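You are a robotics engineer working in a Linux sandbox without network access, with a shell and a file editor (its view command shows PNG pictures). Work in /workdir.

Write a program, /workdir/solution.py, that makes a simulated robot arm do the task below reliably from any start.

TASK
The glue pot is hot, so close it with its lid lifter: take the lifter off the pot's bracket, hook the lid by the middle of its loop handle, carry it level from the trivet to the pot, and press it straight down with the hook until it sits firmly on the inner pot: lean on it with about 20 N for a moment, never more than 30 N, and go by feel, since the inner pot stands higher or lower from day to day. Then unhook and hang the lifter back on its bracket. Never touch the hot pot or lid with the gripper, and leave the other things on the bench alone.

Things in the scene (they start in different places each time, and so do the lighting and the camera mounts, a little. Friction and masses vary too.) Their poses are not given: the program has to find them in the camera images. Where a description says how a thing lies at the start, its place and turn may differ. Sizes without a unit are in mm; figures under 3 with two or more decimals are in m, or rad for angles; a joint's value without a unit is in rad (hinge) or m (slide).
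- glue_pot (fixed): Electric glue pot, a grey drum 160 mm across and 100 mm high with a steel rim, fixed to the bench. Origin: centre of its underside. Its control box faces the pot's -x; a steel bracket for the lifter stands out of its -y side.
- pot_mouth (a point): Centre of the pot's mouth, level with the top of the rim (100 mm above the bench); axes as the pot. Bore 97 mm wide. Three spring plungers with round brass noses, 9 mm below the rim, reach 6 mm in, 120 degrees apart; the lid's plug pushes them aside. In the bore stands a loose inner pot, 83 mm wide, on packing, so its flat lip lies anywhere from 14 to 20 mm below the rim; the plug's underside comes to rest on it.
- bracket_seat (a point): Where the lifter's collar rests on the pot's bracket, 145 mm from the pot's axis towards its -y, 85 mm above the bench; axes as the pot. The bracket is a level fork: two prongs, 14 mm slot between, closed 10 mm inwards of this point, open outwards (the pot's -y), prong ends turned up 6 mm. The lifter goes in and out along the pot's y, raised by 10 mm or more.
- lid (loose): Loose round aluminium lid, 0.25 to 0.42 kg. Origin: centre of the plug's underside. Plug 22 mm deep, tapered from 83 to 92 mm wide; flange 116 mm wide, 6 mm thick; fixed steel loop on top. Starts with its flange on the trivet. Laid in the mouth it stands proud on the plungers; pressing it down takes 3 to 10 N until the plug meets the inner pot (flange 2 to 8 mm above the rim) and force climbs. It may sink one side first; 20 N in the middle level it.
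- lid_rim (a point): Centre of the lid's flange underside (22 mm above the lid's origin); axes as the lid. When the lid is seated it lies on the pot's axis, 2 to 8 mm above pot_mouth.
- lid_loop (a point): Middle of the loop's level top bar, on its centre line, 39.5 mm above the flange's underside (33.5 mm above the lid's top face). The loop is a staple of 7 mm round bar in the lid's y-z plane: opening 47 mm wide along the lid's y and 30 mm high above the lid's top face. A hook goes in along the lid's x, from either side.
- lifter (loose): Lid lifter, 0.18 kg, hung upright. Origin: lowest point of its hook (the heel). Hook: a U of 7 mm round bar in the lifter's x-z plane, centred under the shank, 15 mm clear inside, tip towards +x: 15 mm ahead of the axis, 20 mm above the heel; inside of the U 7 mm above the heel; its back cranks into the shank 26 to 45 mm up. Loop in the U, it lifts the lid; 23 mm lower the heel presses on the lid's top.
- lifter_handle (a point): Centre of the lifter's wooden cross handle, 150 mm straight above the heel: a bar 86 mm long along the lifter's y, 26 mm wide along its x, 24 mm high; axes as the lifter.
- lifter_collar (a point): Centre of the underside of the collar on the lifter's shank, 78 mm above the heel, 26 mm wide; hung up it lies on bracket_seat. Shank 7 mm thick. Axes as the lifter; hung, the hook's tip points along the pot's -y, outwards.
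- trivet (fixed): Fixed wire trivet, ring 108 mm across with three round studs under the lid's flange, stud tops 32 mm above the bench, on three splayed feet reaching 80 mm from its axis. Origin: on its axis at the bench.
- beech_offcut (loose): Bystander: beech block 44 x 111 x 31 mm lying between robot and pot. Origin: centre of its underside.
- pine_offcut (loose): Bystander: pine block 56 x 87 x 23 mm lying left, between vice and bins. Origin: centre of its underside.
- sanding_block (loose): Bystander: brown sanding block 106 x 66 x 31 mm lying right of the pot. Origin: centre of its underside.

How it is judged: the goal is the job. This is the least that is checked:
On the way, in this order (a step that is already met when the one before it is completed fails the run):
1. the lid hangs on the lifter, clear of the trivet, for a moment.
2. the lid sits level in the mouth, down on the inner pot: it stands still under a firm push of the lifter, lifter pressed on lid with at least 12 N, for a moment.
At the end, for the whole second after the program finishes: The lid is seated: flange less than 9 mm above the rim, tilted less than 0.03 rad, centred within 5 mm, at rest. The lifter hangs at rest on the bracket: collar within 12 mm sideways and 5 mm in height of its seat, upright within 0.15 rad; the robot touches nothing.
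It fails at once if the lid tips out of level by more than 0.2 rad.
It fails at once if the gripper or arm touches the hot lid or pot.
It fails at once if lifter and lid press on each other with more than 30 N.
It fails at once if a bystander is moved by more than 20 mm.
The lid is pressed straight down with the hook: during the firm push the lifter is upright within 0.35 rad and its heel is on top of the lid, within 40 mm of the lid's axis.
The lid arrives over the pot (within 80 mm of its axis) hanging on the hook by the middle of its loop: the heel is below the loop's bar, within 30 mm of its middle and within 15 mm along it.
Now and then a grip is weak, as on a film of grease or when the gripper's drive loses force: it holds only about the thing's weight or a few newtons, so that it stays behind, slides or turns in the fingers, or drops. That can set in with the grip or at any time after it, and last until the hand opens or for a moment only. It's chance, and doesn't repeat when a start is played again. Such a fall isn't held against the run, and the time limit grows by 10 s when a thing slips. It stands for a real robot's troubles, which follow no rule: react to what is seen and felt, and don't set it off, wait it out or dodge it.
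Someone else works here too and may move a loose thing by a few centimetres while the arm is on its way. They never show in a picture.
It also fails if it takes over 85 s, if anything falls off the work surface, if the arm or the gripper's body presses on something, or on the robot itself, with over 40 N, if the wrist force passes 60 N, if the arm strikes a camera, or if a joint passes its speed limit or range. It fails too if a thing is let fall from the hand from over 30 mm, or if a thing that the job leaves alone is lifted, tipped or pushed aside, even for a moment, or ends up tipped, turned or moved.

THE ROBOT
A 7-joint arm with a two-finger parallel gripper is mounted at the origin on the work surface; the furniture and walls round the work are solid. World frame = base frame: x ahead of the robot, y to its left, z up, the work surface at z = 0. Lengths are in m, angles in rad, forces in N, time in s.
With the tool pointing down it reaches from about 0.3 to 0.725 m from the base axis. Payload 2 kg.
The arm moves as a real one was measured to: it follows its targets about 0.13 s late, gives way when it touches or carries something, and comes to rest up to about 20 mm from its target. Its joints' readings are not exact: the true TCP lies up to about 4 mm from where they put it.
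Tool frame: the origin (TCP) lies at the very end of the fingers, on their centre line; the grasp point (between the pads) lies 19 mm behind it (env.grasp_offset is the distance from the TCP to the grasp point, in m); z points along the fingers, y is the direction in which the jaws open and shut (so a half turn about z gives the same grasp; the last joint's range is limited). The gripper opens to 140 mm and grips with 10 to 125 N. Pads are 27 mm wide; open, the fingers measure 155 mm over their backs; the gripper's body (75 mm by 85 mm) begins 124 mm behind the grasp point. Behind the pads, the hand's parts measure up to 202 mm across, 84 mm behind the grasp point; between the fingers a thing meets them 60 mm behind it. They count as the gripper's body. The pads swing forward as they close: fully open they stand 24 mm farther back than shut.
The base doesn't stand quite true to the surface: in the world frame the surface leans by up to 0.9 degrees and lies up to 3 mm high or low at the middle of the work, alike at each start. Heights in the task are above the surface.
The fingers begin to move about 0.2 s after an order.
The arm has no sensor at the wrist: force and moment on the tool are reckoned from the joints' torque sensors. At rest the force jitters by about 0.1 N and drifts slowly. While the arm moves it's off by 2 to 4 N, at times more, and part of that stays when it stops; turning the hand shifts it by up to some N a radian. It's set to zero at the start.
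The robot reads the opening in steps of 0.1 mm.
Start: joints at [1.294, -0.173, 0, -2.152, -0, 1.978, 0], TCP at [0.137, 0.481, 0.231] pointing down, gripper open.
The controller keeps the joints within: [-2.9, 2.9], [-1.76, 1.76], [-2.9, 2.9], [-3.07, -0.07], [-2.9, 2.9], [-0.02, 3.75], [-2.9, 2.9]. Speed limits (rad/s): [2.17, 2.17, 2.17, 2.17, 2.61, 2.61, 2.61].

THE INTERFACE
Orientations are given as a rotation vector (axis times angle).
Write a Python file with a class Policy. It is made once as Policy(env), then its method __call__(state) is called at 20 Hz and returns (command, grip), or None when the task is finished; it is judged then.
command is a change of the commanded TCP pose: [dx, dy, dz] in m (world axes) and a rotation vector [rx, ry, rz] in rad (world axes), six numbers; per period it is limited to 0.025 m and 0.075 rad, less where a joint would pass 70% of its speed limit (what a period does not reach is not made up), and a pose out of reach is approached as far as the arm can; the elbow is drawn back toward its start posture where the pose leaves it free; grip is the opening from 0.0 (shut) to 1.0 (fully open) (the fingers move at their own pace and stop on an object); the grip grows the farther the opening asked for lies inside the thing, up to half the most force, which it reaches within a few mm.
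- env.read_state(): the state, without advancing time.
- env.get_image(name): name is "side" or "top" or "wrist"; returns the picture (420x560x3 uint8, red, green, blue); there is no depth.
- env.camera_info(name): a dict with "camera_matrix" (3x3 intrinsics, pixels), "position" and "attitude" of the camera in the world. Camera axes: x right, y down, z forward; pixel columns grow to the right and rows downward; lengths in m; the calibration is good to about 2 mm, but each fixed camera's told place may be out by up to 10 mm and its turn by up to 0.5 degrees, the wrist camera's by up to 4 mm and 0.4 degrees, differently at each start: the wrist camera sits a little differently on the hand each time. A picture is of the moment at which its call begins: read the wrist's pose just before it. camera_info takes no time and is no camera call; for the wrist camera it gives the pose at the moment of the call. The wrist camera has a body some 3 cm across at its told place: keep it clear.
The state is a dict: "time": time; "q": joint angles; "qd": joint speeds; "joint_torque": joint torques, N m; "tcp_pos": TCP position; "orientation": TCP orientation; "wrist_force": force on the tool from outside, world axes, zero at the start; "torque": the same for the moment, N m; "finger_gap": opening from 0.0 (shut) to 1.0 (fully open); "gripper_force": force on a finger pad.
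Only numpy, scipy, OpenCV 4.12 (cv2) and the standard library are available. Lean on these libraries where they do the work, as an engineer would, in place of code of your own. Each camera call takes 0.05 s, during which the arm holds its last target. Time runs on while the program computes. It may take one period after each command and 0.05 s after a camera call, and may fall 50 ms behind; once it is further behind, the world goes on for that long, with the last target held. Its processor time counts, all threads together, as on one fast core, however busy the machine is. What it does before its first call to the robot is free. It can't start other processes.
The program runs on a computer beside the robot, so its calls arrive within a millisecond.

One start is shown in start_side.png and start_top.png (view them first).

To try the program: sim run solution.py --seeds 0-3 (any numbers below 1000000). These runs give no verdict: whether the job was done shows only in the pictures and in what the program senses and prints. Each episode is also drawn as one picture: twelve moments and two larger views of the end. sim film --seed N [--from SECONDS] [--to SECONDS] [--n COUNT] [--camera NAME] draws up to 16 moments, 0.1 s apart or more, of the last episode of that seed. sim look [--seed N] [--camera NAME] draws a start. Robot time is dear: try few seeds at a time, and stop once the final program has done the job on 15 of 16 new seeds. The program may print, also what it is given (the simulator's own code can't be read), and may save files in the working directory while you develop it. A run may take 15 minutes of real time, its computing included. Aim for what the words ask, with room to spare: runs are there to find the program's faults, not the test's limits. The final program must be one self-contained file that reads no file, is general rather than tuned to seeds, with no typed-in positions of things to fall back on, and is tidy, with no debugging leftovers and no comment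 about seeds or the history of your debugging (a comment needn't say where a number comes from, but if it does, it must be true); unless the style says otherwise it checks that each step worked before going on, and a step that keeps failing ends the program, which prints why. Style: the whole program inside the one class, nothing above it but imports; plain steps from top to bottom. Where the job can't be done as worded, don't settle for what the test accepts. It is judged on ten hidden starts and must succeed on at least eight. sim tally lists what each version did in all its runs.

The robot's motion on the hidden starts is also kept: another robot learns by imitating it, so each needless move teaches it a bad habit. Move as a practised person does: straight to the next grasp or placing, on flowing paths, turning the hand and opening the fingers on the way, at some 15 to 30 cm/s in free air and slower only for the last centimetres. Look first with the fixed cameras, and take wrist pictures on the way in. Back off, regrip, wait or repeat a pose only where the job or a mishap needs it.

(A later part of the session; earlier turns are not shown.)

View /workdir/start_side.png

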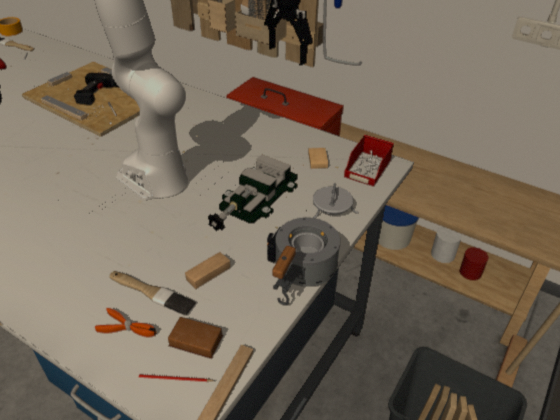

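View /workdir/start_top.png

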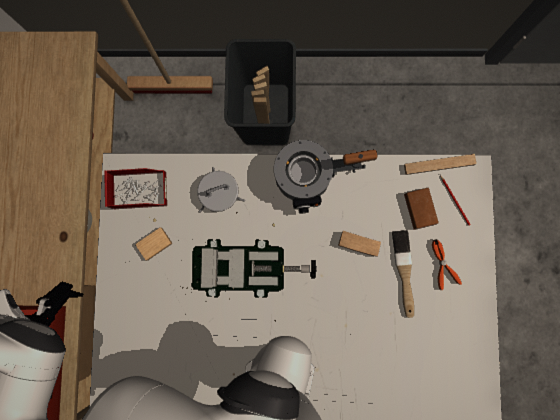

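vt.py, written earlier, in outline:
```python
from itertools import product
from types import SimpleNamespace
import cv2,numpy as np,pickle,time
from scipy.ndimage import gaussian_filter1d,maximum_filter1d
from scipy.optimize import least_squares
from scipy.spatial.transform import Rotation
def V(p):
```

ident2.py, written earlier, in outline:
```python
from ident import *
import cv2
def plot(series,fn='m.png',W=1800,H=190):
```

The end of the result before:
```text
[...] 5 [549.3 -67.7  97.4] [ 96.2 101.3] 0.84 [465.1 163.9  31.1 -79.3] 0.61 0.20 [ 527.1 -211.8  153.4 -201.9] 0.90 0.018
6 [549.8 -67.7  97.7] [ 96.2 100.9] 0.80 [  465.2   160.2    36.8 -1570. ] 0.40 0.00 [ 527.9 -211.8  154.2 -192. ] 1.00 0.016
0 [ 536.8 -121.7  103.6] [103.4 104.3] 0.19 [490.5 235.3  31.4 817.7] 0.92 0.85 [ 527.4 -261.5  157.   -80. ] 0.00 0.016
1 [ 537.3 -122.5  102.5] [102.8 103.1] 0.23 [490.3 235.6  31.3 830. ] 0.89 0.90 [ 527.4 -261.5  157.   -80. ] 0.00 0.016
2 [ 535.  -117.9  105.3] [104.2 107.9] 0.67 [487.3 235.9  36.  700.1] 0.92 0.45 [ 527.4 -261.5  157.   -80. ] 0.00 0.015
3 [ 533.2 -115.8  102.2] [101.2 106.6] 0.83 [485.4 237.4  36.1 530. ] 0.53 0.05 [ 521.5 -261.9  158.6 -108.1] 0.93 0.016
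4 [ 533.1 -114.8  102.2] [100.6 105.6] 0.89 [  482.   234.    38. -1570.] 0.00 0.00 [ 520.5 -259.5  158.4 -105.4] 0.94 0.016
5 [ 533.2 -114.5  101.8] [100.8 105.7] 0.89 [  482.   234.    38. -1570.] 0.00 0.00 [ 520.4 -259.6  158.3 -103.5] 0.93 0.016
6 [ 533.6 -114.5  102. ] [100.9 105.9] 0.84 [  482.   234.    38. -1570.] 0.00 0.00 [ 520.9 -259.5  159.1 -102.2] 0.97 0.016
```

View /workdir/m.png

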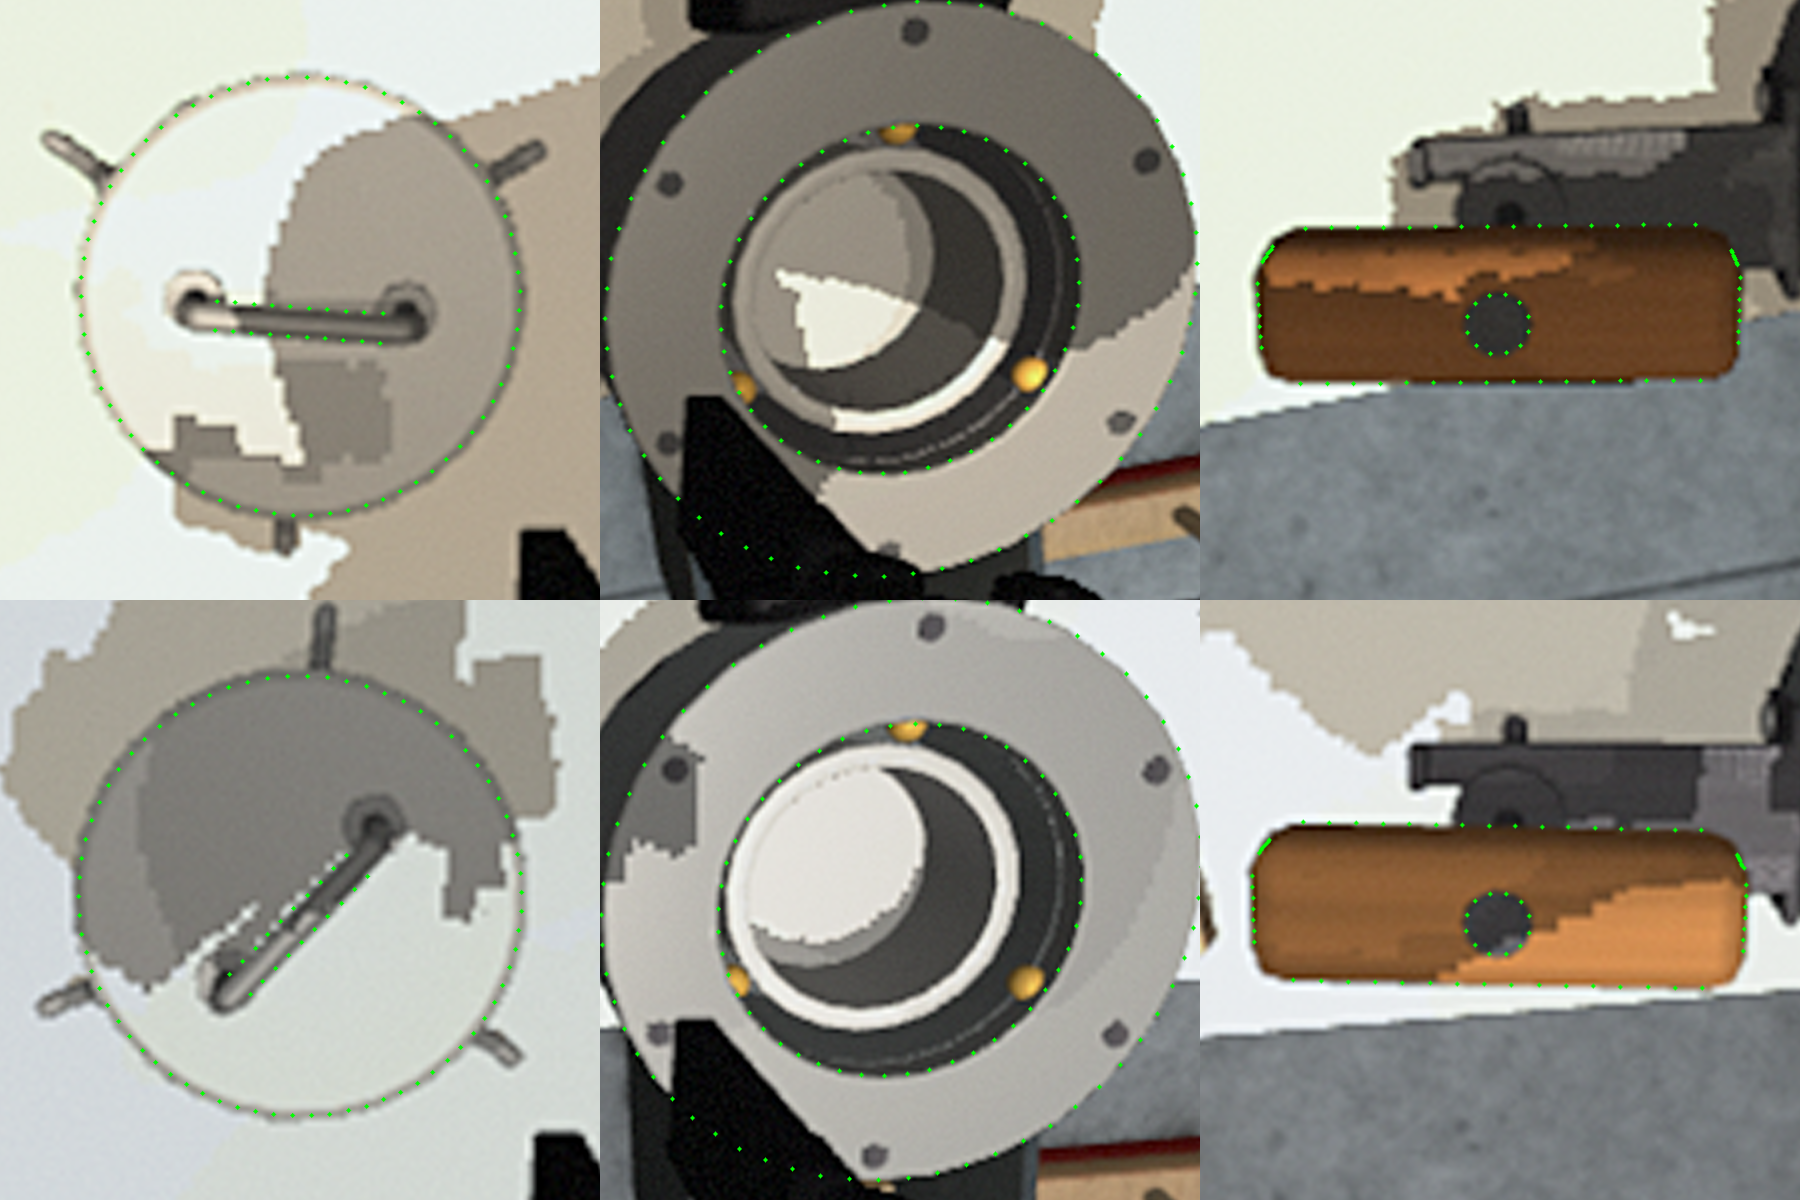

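```bash
cd /workdir; cat > p_head.py <<'E'
from collections import deque
from itertools import product
from types import SimpleNamespace

import cv2
import numpy as np
from scipy.ndimage import gaussian_filter1d, maximum_filter1d
from scipy.optimize import least_squares
from scipy.spatial.transform import Rotation


class Policy:
    """Closes the glue pot with its lid lifter.

    The handle is gripped by its two ends, with the wrist camera on the side of the
    hook's tip, so that one picture shows both the hook and the lid's loop.

    A pose is six numbers: position and rotation vector. All frames have z up:
      hand    the tool frame, turned half round its x
      lifter  origin in the middle of the handle, hook's tip towards -x
      lid     origin in the middle of its top face, loop along y
      pot     origin in the middle of its mouth, bracket towards -y
    """

    class Stop(Exception):
        """The job cannot go on."""

    class Slip(Exception):
        """The lifter is not, or no longer, held fast."""

    # Kinds of edge: any step, a thin dark line, dark inside, orange wood inside.
    STEP, LINE, DARK, WOOD = range(4)

    # The plan view in which pot and lid are searched for.
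    PLAN_ORIGIN, PLAN_CELLS, CELL = (0.2, -0.6), (200, 400), 0.003

    HANDLE, HANDLE_ROUNDING = np.array([0.026, 0.086, 0.024]), 0.007
    HEEL = np.array([0, 0, -0.150])
    SEAT = np.array([0, -0.145, -0.093])  # the hung lifter's heel, in the pot's frame
    RIM_HEIGHT, LID_HEIGHT = 0.100, 0.038
    HANG = 0.023  # from the heel down to the top of the hanging lid
    GRIP_DEPTH = 0.028  # from the TCP up to the middle of the handle
    STROKE, OPEN, SHUT = 0.140, 0.84, 0.52

    # Model of the arm: link geometry (a, d, alpha), mass and centre of mass; then its
    # servo's springs, dampers, friction and standing torque error, as seen in test moves.
    LINKS = [(0, 0.333, 0, 4.97, (0, 0, -0.05)),
             (0, 0, -np.pi / 2, 0.65, (0, -0.03, 0)),
             (0, 0.316, np.pi / 2, 3.23, (0.03, 0.04, -0.07)),
             (0.0825, 0, np.pi / 2, 3.59, (-0.05, 0.10, 0.03)),
             (-0.0825, 0.384, -np.pi / 2, 1.23, (-0.01, 0.04, -0.04)),
             (0, 0, np.pi / 2, 1.67, (0.06, -0.01, -0.01)),
             (0.088, 0.107, np.pi / 2, 1.94, (0, 0, 0.03))]
    ROTORS = np.diag([0.19] * 4 + [0.05] * 3)
    JOINT_SPRINGS, FLANGE_SPRINGS = np.diag([40, 30, 50, 25, 35, 25, 10]), np.diag([400] * 3 + [15] * 3)
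    JOINT_DAMPERS, FLANGE_DAMPERS = np.diag([4, 6, 5, 5, 3, 2, 1]), np.diag([37] * 3 + [2] * 3)
    FRICTION = np.array([1.03, 1.38, 0.65, 0.88, 1.04, 0.50, 0.37])
    TORQUE_ERROR = np.array([0.24, -1.33, -0.19, 0.68, 0, 0, 0.07])
    PERIOD, DELAY = 0.05, 0.07

    def __init__(self, env):
        self.env = env
        cv2.setNumThreads(1)

        screws = [self.arc([0.071 * np.cos(a), 0.071 * np.sin(a), 0], 0.0035, self.DARK, 6)
                  for a in np.arange(6) * np.pi / 3]
        self.rim_model = self.arc(0, 0.0795, self.STEP, 60)
        self.mouth_model = np.r_[self.rim_model, self.arc(0, 0.0485, self.DARK, 48)]
        self.screws_model = np.vstack(screws)
        self.flange_model = self.arc(0, 0.0568, self.LINE, 72)
        self.loop_model = self.rod(np.linspace([0, -0.022, 0.0335], [0, 0.022, 0.0335], 12), [0, 1, 0])
        bend = [[-0.011 * np.sin(a), 0, 0.0145 - 0.011 * np.cos(a)] for a in np.linspace(0.6, 1.6, 5)]
        self.hook_model = np.r_[
            self.rod(self.HEEL + bend, [1, 0, 0]),
            self.arc(self.HEEL + [-0.011, 0, 0.0175], 0, self.DARK, 8, (2.1, 4.2), 0.0035)]
        self.collar_model = self.arc(self.HEEL + [0, 0, 0.079], 0.013, self.DARK, 16, (1.8, 4.5))

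        self.legs = []  # overlapping pieces of the planned path: (start time, duration, move)
        self.trim = np.zeros(6)  # integrated tracking error
        self.push = 0.0  # downward force that the hand is to exert
        self.feeling = False
        self.holding = False
        self.grip = self.OPEN
        self.forces = deque(maxlen=6)
        self.steps = self.job()

    def __call__(self, state):
        self.state = state
        self.forces.append(np.array(state["wrist_force"]))
        try:
            return next(self.steps, None)
        except self.Stop as why:
            print(f"Stopped at {state['time']:.1f} s: {why}")
            return None
E
cat > p_job.py <<'E'

    # ------------------------------------------------------------------ the job

    def job(self):
        self.goal = self.commanded = self.hand_pose(self.state)
        self.survey()
        yield from self.reach_for_lifter()
        yield from self.grip_lifter()
        yield from self.take_lifter_off()
        yield from self.hook_lid()
        yield from self.carry_lid()
        yield from self.press_lid()
        yield from self.unhook()
        yield from self.hang_lifter()
        yield from self.let_go()

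    def survey(self):
        """Find the pot, the lifter on its bracket and the lid with the top camera."""
        view = self.look("top")
        _, score, _, pot_cell = cv2.minMaxLoc(self.ring_map(view, self.RIM_HEIGHT, (0.080, 0.0485)))
        self.require(score > 0.55, "the pot is not to be seen")
        mouth = np.r_[np.multiply(pot_cell, self.CELL) + self.PLAN_ORIGIN, self.RIM_HEIGHT]

        lid_map = cv2.circle(self.ring_map(view, self.LID_HEIGHT, (0.058,)), pot_cell, int(0.12 / self.CELL), 0, -1)
        _, score, _, lid_cell = cv2.minMaxLoc(lid_map)
        self.require(score > 0.4, "the lid is not to be seen")
        self.lid = self.upright([*(np.multiply(lid_cell, self.CELL) + self.PLAN_ORIGIN), self.LID_HEIGHT], 0)
        self.lid = self.best_turn(view, self.loop_model, self.lid, 5, np.arange(-1.5, 1.6, 0.15))

        pots = [self.upright(mouth, yaw) for yaw in np.arange(-np.pi, np.pi, 0.02)]
        patch = self.arc(self.SEAT - self.HEEL + [0, 0, 0.008], 0.011, self.WOOD, 12)[:, :3]
        wood = self.orange(self.sample(view, self.project(view, np.array([self.carry(p, patch) for p in pots]))))
        wood = gaussian_filter1d(wood.mean(1), 2, mode="wrap")
        self.require(wood.max() > 0.08, "the lifter is not on its bracket")
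        self.pot = pots[wood.argmax()]
        self.lifter = self.compose(self.pot, [*(self.SEAT - self.HEEL), 0, 0, 0])

    def reach_for_lifter(self):
        """Swing over to the handle and come down round it, aiming with the wrist camera."""
        self.head_for(self.around_handle(0.085))
        yield from self.until(1.0)
        view = yield from self.glance()
        self.see_pot(view)
        self.see_hung_lifter(view)
        self.head_for(self.around_handle(0.085), 0.6)
        yield from self.until(0.75)
        self.head_for(self.around_handle(0), 1.5)
        yield from self.until(0.9)
        view = yield from self.glance()
        self.require(self.see_hung_lifter(view), "the wrist camera does not find the lifter")
        self.head_for(self.around_handle(0), 0.5)
        yield from self.step()
        self.require(self.see_pot(view), "the wrist camera does not find the pot")
        yield from self.until(0.25)

    def grip_lifter(self):
        self.grip = self.SHUT
        yield from self.wait(0.65)
        hand = self.hand_pose(self.state)
        self.held = np.r_[self.compose(self.invert(hand), self.lifter)[:3], 0, 0, 0]
        self.seat = np.r_[self.carry(self.pot, self.SEAT)[:2], self.lifter[2] + self.HEEL[2]]
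        self.holding = True
        self.push = -1.8

    def take_lifter_off(self):
        """Raise the collar over the prong ends and draw the shank out of the fork."""
        self.shift([0, 0, 0.022], 0.55)
        yield from self.until(0.25)
        self.shift(self.along(self.pot, [0, -0.04, 0]), 0.7)
        yield from self.until(0.25)

    def hook_lid(self):
        self.head_for(self.heel_at([*self.heel_goal()[:2], self.pot[2] + 0.025], self.goal[5]), 0.9)
        yield from self.until(0.5)
        self.head_for(self.heel_at([*self.carry(self.lid, np.array([0.027, 0, 0]))[:2], self.pot[2] + 0.025], self.lid[5]))
        yield from self.until(0.75)
        view = yield from self.glance()
        self.see_held_lifter(view)
        yield from self.step()
        self.require(self.see_lid(view, wide=True), "lid")
        self.head_for(self.heel_by(self.lid, [0.027, 0, 0.012]), 1.2)
        yield from self.until(0.35)
        view = yield from self.glance()
        self.see_held_lifter(view)
        self.see_lid(view)
        self.head_for(self.heel_by(self.lid, [0.026, 0, 0.010]), 0.3)
        yield from self.until(0.15)
        touched = yield from self.lean(3, 0.022, self.lid[2] - 0.012)
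        self.require(touched, "no touch")
        self.lid[:3] = self.on_level(view, self.lid[:3], self.heel()[2])
        self.head_for(self.heel_by(self.lid, [0.026, 0, 0.004]), 0.3)
        yield from self.until(0.2)
        self.head_for(self.heel_by(self.lid, [0.001, 0, 0.004]), 0.8)
        yield from self.until(0.15)

    def carry_lid(self):
        self.head_for(self.heel_by(self.lid, [0, 0, self.HANG + 0.008]), 0.9)
        yield from self.until(0.3)
        high = self.pot[2] + self.HANG + 0.028 + 0.018
        self.shift([0, 0, high - self.heel_goal()[2]], 1.3)
        yield from self.until(0.85)
        view = yield from self.glance()
        self.see_hanging_lid(view)
        self.head_for(self.heel_at([*self.pot[:2], high], self.pot[5]), speed=0.18)
        yield from self.until(0.35)
        view = yield from self.glance()
        self.see_held_lifter(view)
        self.see_rim(view)
        self.head_for(self.heel_at([*self.pot[:2], high], self.pot[5]), 0.3)
        self.head_for(self.heel_by(self.pot, [0, 0, self.HANG + 0.012]), 1.2)
        yield from self.step()
        self.see_hanging_lid(view)
        yield from self.until(0.3)

    def press_lid(self):
        self.lid = self.upright(self.pot[:3] + [0, 0, 0.016], self.lid[5])
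        self.head_for(self.heel_by(self.lid, [0.005, 0, 0.008]), 0.6)
        yield from self.until(0.15)
        self.require((yield from self.lean(20, 0.015, self.pot[2], 0.6)), "no firm push")

    def unhook(self):
        self.lid[2] = self.heel()[2]
        self.head_for(self.heel_at(self.heel() + [0, 0, 0.0045], self.lid[5]), 0.4)
        yield from self.until(0.3)
        view = yield from self.glance()
        self.see_held_lifter(view)
        self.see_lid(view)
        self.head_for(self.heel_by(self.lid, [0.028, 0, 0.0045]) * [1, 1, 0, 1, 1, 1] + self.goal * [0, 0, 1, 0, 0, 0], 0.65)
        yield from self.until(0.2)
        self.shift([0, 0, 0.048], 0.6)
        yield from self.until(0.3)

    def hang_lifter(self):
        outside = self.seat + self.along(self.pot, [0, -0.042, 0.020])
        self.head_for(self.heel_at([*outside[:2], self.heel_goal()[2]], self.lifter[5]))
        yield from self.until(0.45)
        self.head_for(self.heel_at(outside, self.lifter[5]), 1.2)
        yield from self.until(0.25)
        self.head_for(self.heel_at(self.seat + [0, 0, 0.016], self.lifter[5]), 0.9)
        yield from self.until(0.3)
        self.head_for(self.heel_at(self.seat + [0, 0, 0.005], self.lifter[5]), 0.45)
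        yield from self.until(0.15)
        self.require((yield from self.lean(3, 0.02, self.seat[2] - 0.008)), "no seat")

    def let_go(self):
        self.holding, self.grip, self.push = False, self.OPEN, 0
        yield from self.wait(0.4)
        self.shift([0, 0, 0.07], 0.8)
        yield from self.until(0.1)
        view = yield from self.glance()
        self.see_hung_lifter(view)

    def require(self, condition, why):
        if not condition:
            raise self.Stop(why)

    # ------------------------------------------------------------------ finding things

    def best_turn(self, view, model, pose, axis, angles):
        return max((self.compose(pose, a * np.eye(6)[axis]) for a in angles), key=lambda p: self.match(view, model, p))

    def see_pot(self, view):
        pot, share = self.fit(view, self.mouth_model, self.pot, np.array([0.01, 0.01, 0.004, 0, 0, 0]), (14, 6, 2))
        if share > 0.5:
            self.pot = self.fit(view, self.screws_model, pot, np.array([0, 0, 0, 0, 0, 0.1]), (4, 2))[0]
        return share > 0.5

    def see_rim(self, view):
        pot, share = self.fit(view, self.rim_model, self.pot, np.array([0.002, 0.002, 0, 0, 0, 0]), (3, 1.5))
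        if share > 0.3:
            self.pot = pot

    def see_hung_lifter(self, view):
        lifter, share = self.fit(view, self.handle_model(view, self.lifter), self.lifter,
                                 np.array([0.01, 0.01, 0.003, 0, 0, 0.1]), (16, 6, 2))
        if share > 0.6:
            self.lifter = lifter
        return share > 0.6

    def see_held_lifter(self, view):
        lifter = self.compose(view.hand, self.held)
        model = np.r_[self.handle_model(view, lifter), self.hook_model, self.collar_model]
        lifter, share = self.fit(view, model, lifter, np.array([0.003, 0.003, 0, 0.03, 0.03, 0.03]), (4, 2))
        if share > 0.6:
            self.held = self.compose(self.invert(view.hand), lifter)
        return share > 0.6

    def see_lid(self, view, wide=False):
        lid, share = self.fit(view, self.flange_model, self.lid, np.array([0.01, 0.01, 0.003, 0, 0, 0]), (14, 6, 2) if wide else (5, 2))
        if wide:
            lid = self.best_turn(view, self.loop_model, lid, 5, np.arange(-1.5, 1.6, 0.1) - lid[5])
        lid = self.fit(view, self.loop_model, lid, np.array([0, 0, 0, 0, 0, 0.1]), (3, 1.5))[0]
        if share > 0.4:
            self.lid = lid
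        return share > 0.4

    def see_hanging_lid(self, view):
        lifter = self.compose(view.hand, self.held)
        self.lid = self.upright(self.carry(lifter, self.HEEL) - [0, 0, self.HANG], lifter[5])
        return self.see_lid(view)

    @staticmethod
    def on_level(view, point, height):
        """Slide a point along its line of sight to the given height."""
        return view.eye + (point - view.eye) * (height - view.eye[2]) / (point[2] - view.eye[2])
E
cat > p_motion.py <<'E'

    # ------------------------------------------------------------------ places for the hand

    def around_handle(self, above):
        return self.upright(self.lifter[:3] + [0, 0, above - self.GRIP_DEPTH], self.lifter[5])

    def heel_at(self, position, yaw):
        """The hand's pose that holds the lifter upright with its heel at the position."""
        return self.compose(self.upright(position - self.HEEL, yaw), self.invert(self.held))

    def heel_by(self, thing, offset):
        return self.heel_at(thing[:3] + self.along(thing, offset), thing[5])

    def heel(self):
        return self.carry(self.hand_pose(self.state), self.carry(self.held, self.HEEL))

    def heel_goal(self):
        return self.carry(self.goal, self.carry(self.held, self.HEEL))

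    @staticmethod
    def along(thing, offset):
        return Rotation.from_rotvec(thing[3:]).apply(offset)

    # ------------------------------------------------------------------ motion

    def head_for(self, goal, seconds=None, speed=0.27):
        """Add a leg to the path. It starts now and blends with the legs still under way."""
        move = goal - self.goal
        if seconds is None:
            seconds = 0.8 + max(np.linalg.norm(move[:3]) / speed, np.linalg.norm(move[3:]) / (4 * speed))
        self.legs.append((self.state["time"] + self.DELAY, seconds, move))
        self.goal = goal

    def shift(self, offset, seconds):
        self.head_for(self.goal + np.r_[offset, 0, 0, 0], seconds)

    def planned(self, time):
        """The planned pose. Each leg speeds up smoothly, cruises and slows down smoothly."""
        pose = self.goal.copy()
        for start, seconds, move in self.legs:
            ramp = min(seconds / 2, 0.8)
            since = time - start - np.array([0, seconds - ramp])
            u = np.clip(since / ramp, 0, 1)
            run = ramp * (u ** 3 - u ** 4 / 2) + np.maximum(since - ramp, 0)
            pose -= move * (1 - (run[0] - run[1]) / (seconds - ramp))
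        return pose

    def wait(self, seconds):
        end = self.state["time"] + seconds
        while self.state["time"] < end - self.PERIOD / 2:
            yield from self.step()

    def until(self, seconds_left):
        """Follow the path until so many seconds of it are left."""
        end = max((start + seconds for start, seconds, _ in self.legs), default=0)
        yield from self.wait(end - self.DELAY - seconds_left - self.state["time"])

    def glance(self, camera="wrist"):
        """Take a picture on the move. The target stands still meanwhile, so it is sent a little ahead."""
        yield from self.step(ahead=self.PERIOD / 2)
        return self.look(camera)

    def lean(self, force, speed, lowest, seconds=0.0):
        """Feel downwards until the lifter has stood under `force` for `seconds`, then ease off.

        Returns False if the heel gets down to `lowest` instead, or the force is never reached.
        """
        free = np.median(self.forces, axis=0)[2]
        resting_push, deadline = self.push, self.state["time"] + 6
        heights = deque(maxlen=1 + round(seconds / self.PERIOD))
        self.feeling, firm = True, False
        while not firm and self.heel()[2] > lowest and self.state["time"] < deadline:
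            lag = self.state["tcp_pos"][2] - self.planned(self.state["time"])[2]
            if self.state["tcp_pos"][2] - self.goal[2] < 0.001 + 0.1 * speed:
                self.shift([0, 0, -speed * self.PERIOD], 2 * self.PERIOD)
            self.push += min(400 * lag, 0.25 * (force - (self.forces[-1][2] - free)))
            yield from self.step()
            if self.forces[-1][2] - free > 0.88 * force:
                heights.append(self.state["tcp_pos"][2])
            else:
                heights.clear()
            firm = len(heights) == heights.maxlen and np.ptp(heights) < 0.0005
        self.shift([0, 0, self.state["tcp_pos"][2] - self.goal[2]], 2 * self.PERIOD)
        while self.push > resting_push + 4:
            self.push -= 4
            yield from self.step()
        self.feeling, self.push = False, resting_push
        return firm

    def step(self, ahead=0.0):
        """One control period: the planned pose, plus what the soft arm needs to really follow it."""
        now, qd = self.state["time"], self.state["qd"]
        self.legs = [leg for leg in self.legs if leg[0] + leg[1] > now]
        before, pose, after = (self.planned(now + self.DELAY + ahead + k * self.PERIOD) for k in (-1, 0, 1))
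        early, late = self.minus(pose, before) / self.PERIOD, self.minus(after, pose) / self.PERIOD
        error = self.minus(self.planned(now), self.hand_pose(self.state))

        jacobian, mass, springs, dampers = self.arm_model()
        inverse = np.linalg.pinv(jacobian)
        speeds = qd + inverse @ ((early + late) / 2 - jacobian @ qd)
        torque = (mass @ inverse @ (late - early) / self.PERIOD + dampers @ speeds
                  + self.FRICTION * np.tanh((speeds + 5 * inverse @ error) / 0.006)
                  + self.TORQUE_ERROR - self.push * jacobian[2])
        self.trim = np.clip(self.trim + 0.1 * error * [1, 1, not self.feeling, 1, 1, 1], -0.015, 0.015)
        target = self.plus(pose, jacobian @ np.linalg.solve(springs, torque) + self.trim + 0.4 * error)

        command = self.minus(target, self.commanded)
        command /= max(1, np.linalg.norm(command[:3]) / 0.0245, np.linalg.norm(command[3:]) / 0.073,
                       abs(inverse @ command).max() / 0.07)
        self.commanded = self.plus(self.commanded, command)
        yield command, self.grip

    def arm_model(self):
        """The TCP's Jacobian and the arm's mass, spring and damper matrices in joint space."""
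        frame, origin, axes, origins, mass = np.eye(3), np.zeros(3), [], [], self.ROTORS.copy()

        def jacobian(point):
            return np.c_[np.cross(axes, point - np.array(origins)), axes].T

        for n, (q, (a, d, alpha, weight, centre)) in enumerate(zip(self.state["q"], self.LINKS), 1):
            origin = origin + a * frame[:, 0]
            frame = frame @ Rotation.from_euler("XZ", [alpha, q]).as_matrix()
            origin = origin + d * frame[:, 2]
            axes.append(frame[:, 2])
            origins.append(origin)
            link = jacobian(origin + frame @ centre)
            mass[:n, :n] += weight * link.T @ np.diag([1] * 3 + [0.005] * 3) @ link
        flange = jacobian(origin)
        return (jacobian(self.state["tcp_pos"]), mass,
                self.JOINT_SPRINGS + flange.T @ self.FLANGE_SPRINGS @ flange,
                self.JOINT_DAMPERS + flange.T @ self.FLANGE_DAMPERS @ flange)
E
cat > p_dbg.py <<'E'

import pickle,time,sys
np.set_printoptions(precision=1,suppress=True,linewidth=200)
Base=Policy
class Policy(Base):
    def __init__(s,env):
        super().__init__(env); s.L=[]; s.V=[]; s.T=[]; s.tag=None
    def where(s):
        g=s.steps;n=[]
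        while g is not None and hasattr(g,'gi_code'): n.append(g.gi_code.co_name); g=g.gi_yieldfrom
        return '/'.join(n[1:-1])
    def look(s,c):
        v=super().look(c); v.fits=[]; v.t=s.state['time']; v.cam=c; s.V.append(v)
        if s.tag is None: s.tag="%06d"%(abs(v.eye[0])*1e8%1e6); print('TAG',s.tag)
        return v
    def fit(s,v,m,p,*a,**k):
        r=super().fit(v,m,p,*a,**k); v.fits.append((m,r[0]))
        s.T.append('%.2f %s n=%d %s d=%s %.2f'%(v.t,sys._getframe(1).f_code.co_name,len(m),r[0]*1e3,s.minus(r[0],p)*1e3,r[1])); return r
    def lean(s,*a,**k):
        r=yield from super().lean(*a,**k)
        s.T.append('%.2f lean %s %s heel %s'%(s.state['time'],np.array(a)*1e3,r,s.heel()*1e3)); return r
    def __call__(s,st):
        t=time.process_time()
        try: r=super().__call__(st)
        except Exception:
            import traceback; print(traceback.format_exc()); r=None
        st=s.state
        s.L.append(dict(st,plan=s.planned(st['time']),hand=s.hand_pose(st),where=s.where(),push=s.push,trim=s.trim,cpu=time.process_time()-t,grip=s.grip))
        if r is None:
            for v in s.V: v.image=v.image.astype(np.uint8)
            pickle.dump((s.L,s.V,s.T),open('d/t_%s.pkl'%s.tag,'wb'))
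        return r
E
cat > go.sh <<'E'
cat p_head.py p_job.py p_motion.py p_vision.py > solution.py; cat solution.py p_dbg.py $2 > dbg.py
sim run dbg.py --seeds $1 > out.txt; grep -v -e TAG -e printed: out.txt | sed 's/(forces smoothed.*limit)//'
awk '/^seed .*: /{s=$2;sub(":","",s)} /TAG/{system("mv d/t_"$2".pkl d/r"s".pkl")}' out.txt
E
cat > show.py <<'E'
import sys
from vt import *
from ident2 import plot
np.set_printoptions(precision=1,suppress=True,linewidth=200)
L,Vs,T=pickle.load(open(f'd/r{sys.argv[1]}.pkl','rb'))
print('\n'.join(T));w=None
for l in L:
    n=l['where'].split('/')[:2];n=[x for x in n if x not in('until','wait','glance')]
    if n!=w: print('%.2f'%l['time'],'/'.join(n),end='; ');w=n
g=lambda k:np.array([l[k] for l in L]);t=g('time');e=(g('hand')-g('plan'))*1e3
plot([('pos',t,list(g('hand').T[:3])),('speed',t,[np.linalg.norm(np.gradient(g('tcp_pos'),t,axis=0),axis=1)]),('err',t,list(e.T[:3])),('rot',t,list(e.T[3:])),('F',t,list(g('wrist_force').T)+[g('push')]),('gripF',t,[g('gripper_force')]),('gap',t,[np.clip(g('finger_gap')*140,80,90)]),('cpu',t,[g('cpu')])],'p.png',H=150)
ims=[]
for v in Vs:
    if v.fits:
        im=draw(v,v.fits,k=3,box=450);cv2.putText(im,'%.2f'%v.t,(5,20),0,.7,(0,0,255),2);ims.append(im)
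ims=ims[-16:];ims+=[ims[0]*0]*(-len(ims)%4)
cv2.imwrite('m.png',np.vstack([np.hstack(ims[i:i+4]) for i in range(0,len(ims),4)]))
E
bash go.sh 0-1; python3 show.py 0
```

View /workdir/m.png

View /workdir/p.png

```text
seed 0: ran (25.45 s)
  peaks : {'wrist_N': 19.38, 'joint_speed': 0.35}
seed 1: ran (5.05 s)
  peaks : {'wrist_N': 1.11, 'joint_speed': 0.31}
    Stopped at 3.7 s: the wrist camera does not find the lifter
seed 0 drawn, picture: /workdir/pics/film_18_0.png
seed 1 drawn, picture: /workdir/pics/film_18_1.png
2 run
3.00 see_pot n=108 [ 541.9 -123.8  101.8    0.     0.  -341.6] d=[-6.1 -0.8  1.8  0.   0.   0. ] 0.92
3.00 see_pot n=36 [ 541.9 -123.8  101.8    0.     0.  -335.6] d=[0. 0. 0. 0. 0. 6.] 0.61
3.00 see_hung_lifter n=60 [ 500.1 -267.3  151.7    0.     0.  -369.6] d=[  0.7  -7.7  -5.3   0.    0.  -28. ] 0.60
3.85 see_hung_lifter n=60 [ 493.8 -260.4  157.7    0.     0.  -305.8] d=[-5.6 -0.8  0.7  0.   0.  35.8] 0.95
3.85 see_pot n=108 [ 541.8 -123.4  101.     0.     0.  -335.6] d=[-0.1  0.5 -0.7  0.   0.   0. ] 0.82
3.85 see_pot n=36 [ 541.8 -123.4  101.     0.     0.  -334. ] d=[0.  0.  0.  0.  0.  1.6] 0.58
8.20 see_held_lifter n=94 [ 540.2   96.4  275.9    0.6    5.3 -767.9] d=[ 1.2  0.3 -0.   2.1  1.4  7.7] 0.73
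8.20 see_lid n=72 [ 532.2  211.7   41.6    0.     0.  -900. ] d=[ -6.8 -10.3   3.6   0.    0.    0. ] 0.65
8.20 see_lid n=24 [  532.2   211.7    41.6     0.      0.  -1131. ] d=[  0.   0.   0.   0.   0. -31.] 0.46
9.20 see_held_lifter n=94 [  546.2   190.    215.3    -0.8     5.  -1096.6] d=[-0.  -0.1  0.   1.7  3.5 -4.7] 0.70
9.20 see_lid n=72 [  533.6   213.2    34.6     0.      0.  -1131. ] d=[ 1.4  1.5 -7.   0.   0.   0. ] 0.69
9.20 see_lid n=24 [  533.6   213.2    34.6     0.      0.  -1016.6] d=[  0.    0.    0.    0.    0.  114.4] 0.54
9.85 lean [3000.    22.    22.6] True heel [547.1 191.3  37.9]
11.75 see_lid n=72 [  533.    213.8    60.4     0.      0.  -1017.7] d=[ 0.1  0.8 -0.6  0.   0.   0. ] 0.42
11.75 see_lid n=24 [ 533.   213.8   60.4    0.     0.  -954. ] d=[ 0.   0.   0.   0.   0.  63.6] 0.38
14.20 see_held_lifter n=94 [ 542.4 -113.3  319.6  -11.9   -1.  -359.2] d=[  0.4   1.6  -0.  -11.2   0.6  -5.6] 0.77
14.20 see_rim n=60 [ 541.2 -126.1  101.     0.     0.  -334. ] d=[-0.5 -2.7  0.   0.   0.   0. ] 0.70
14.20 see_lid n=72 [ 538.8 -115.9  159.1    0.     0.  -359.2] d=[-3.4 -0.8 12.6  0.   0.   0. ] 0.31
14.20 see_lid n=24 [ 538.8 -115.9  159.1    0.     0.  -275.1] d=[ 0.   0.   0.   0.   0.  84.1] 0.62
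18.70 lean [20000.    15.   101.   600.] True heel [ 545.4 -128.   112.7]
18.90 see_held_lifter n=94 [ 547.5 -128.3  263.6   -2.    -6.8 -360.3] d=[ 0.   0.1 -0.  -1.4 -1.3 -1.5] 0.76
18.90 see_lid n=72 [ 541.6 -124.   114.5    0.     0.  -359.2] d=[0.4 2.1 1.8 0.  0.  0. ] 0.17
18.90 see_lid n=24 [ 541.6 -124.   114.5    0.     0.  -221.4] d=[  0.    0.    0.    0.    0.  137.8] 0.29
22.95 lean [3000.    20.    -0.3] True heel [ 494.1 -260.1    7.8]
24.15 see_hung_lifter n=60 [ 493.7 -260.5  157.1    0.     0.  -303. ] d=[-0.1 -0.1 -0.7  0.   0.   2.8] 0.98
0.05 reach_for_lifter; 4.40 grip_lifter; 5.05 take_lifter_off; 5.80 hook_lid; 9.35 hook_lid/lean; 9.85 hook_lid; 10.60 carry_lid; 15.10 press_lid; 15.55 press_lid/lean; 18.70 unhook; 19.65 hang_lifter; 22.55 hang_lifter/lean; 22.95 let_go; 24.15 ;
```

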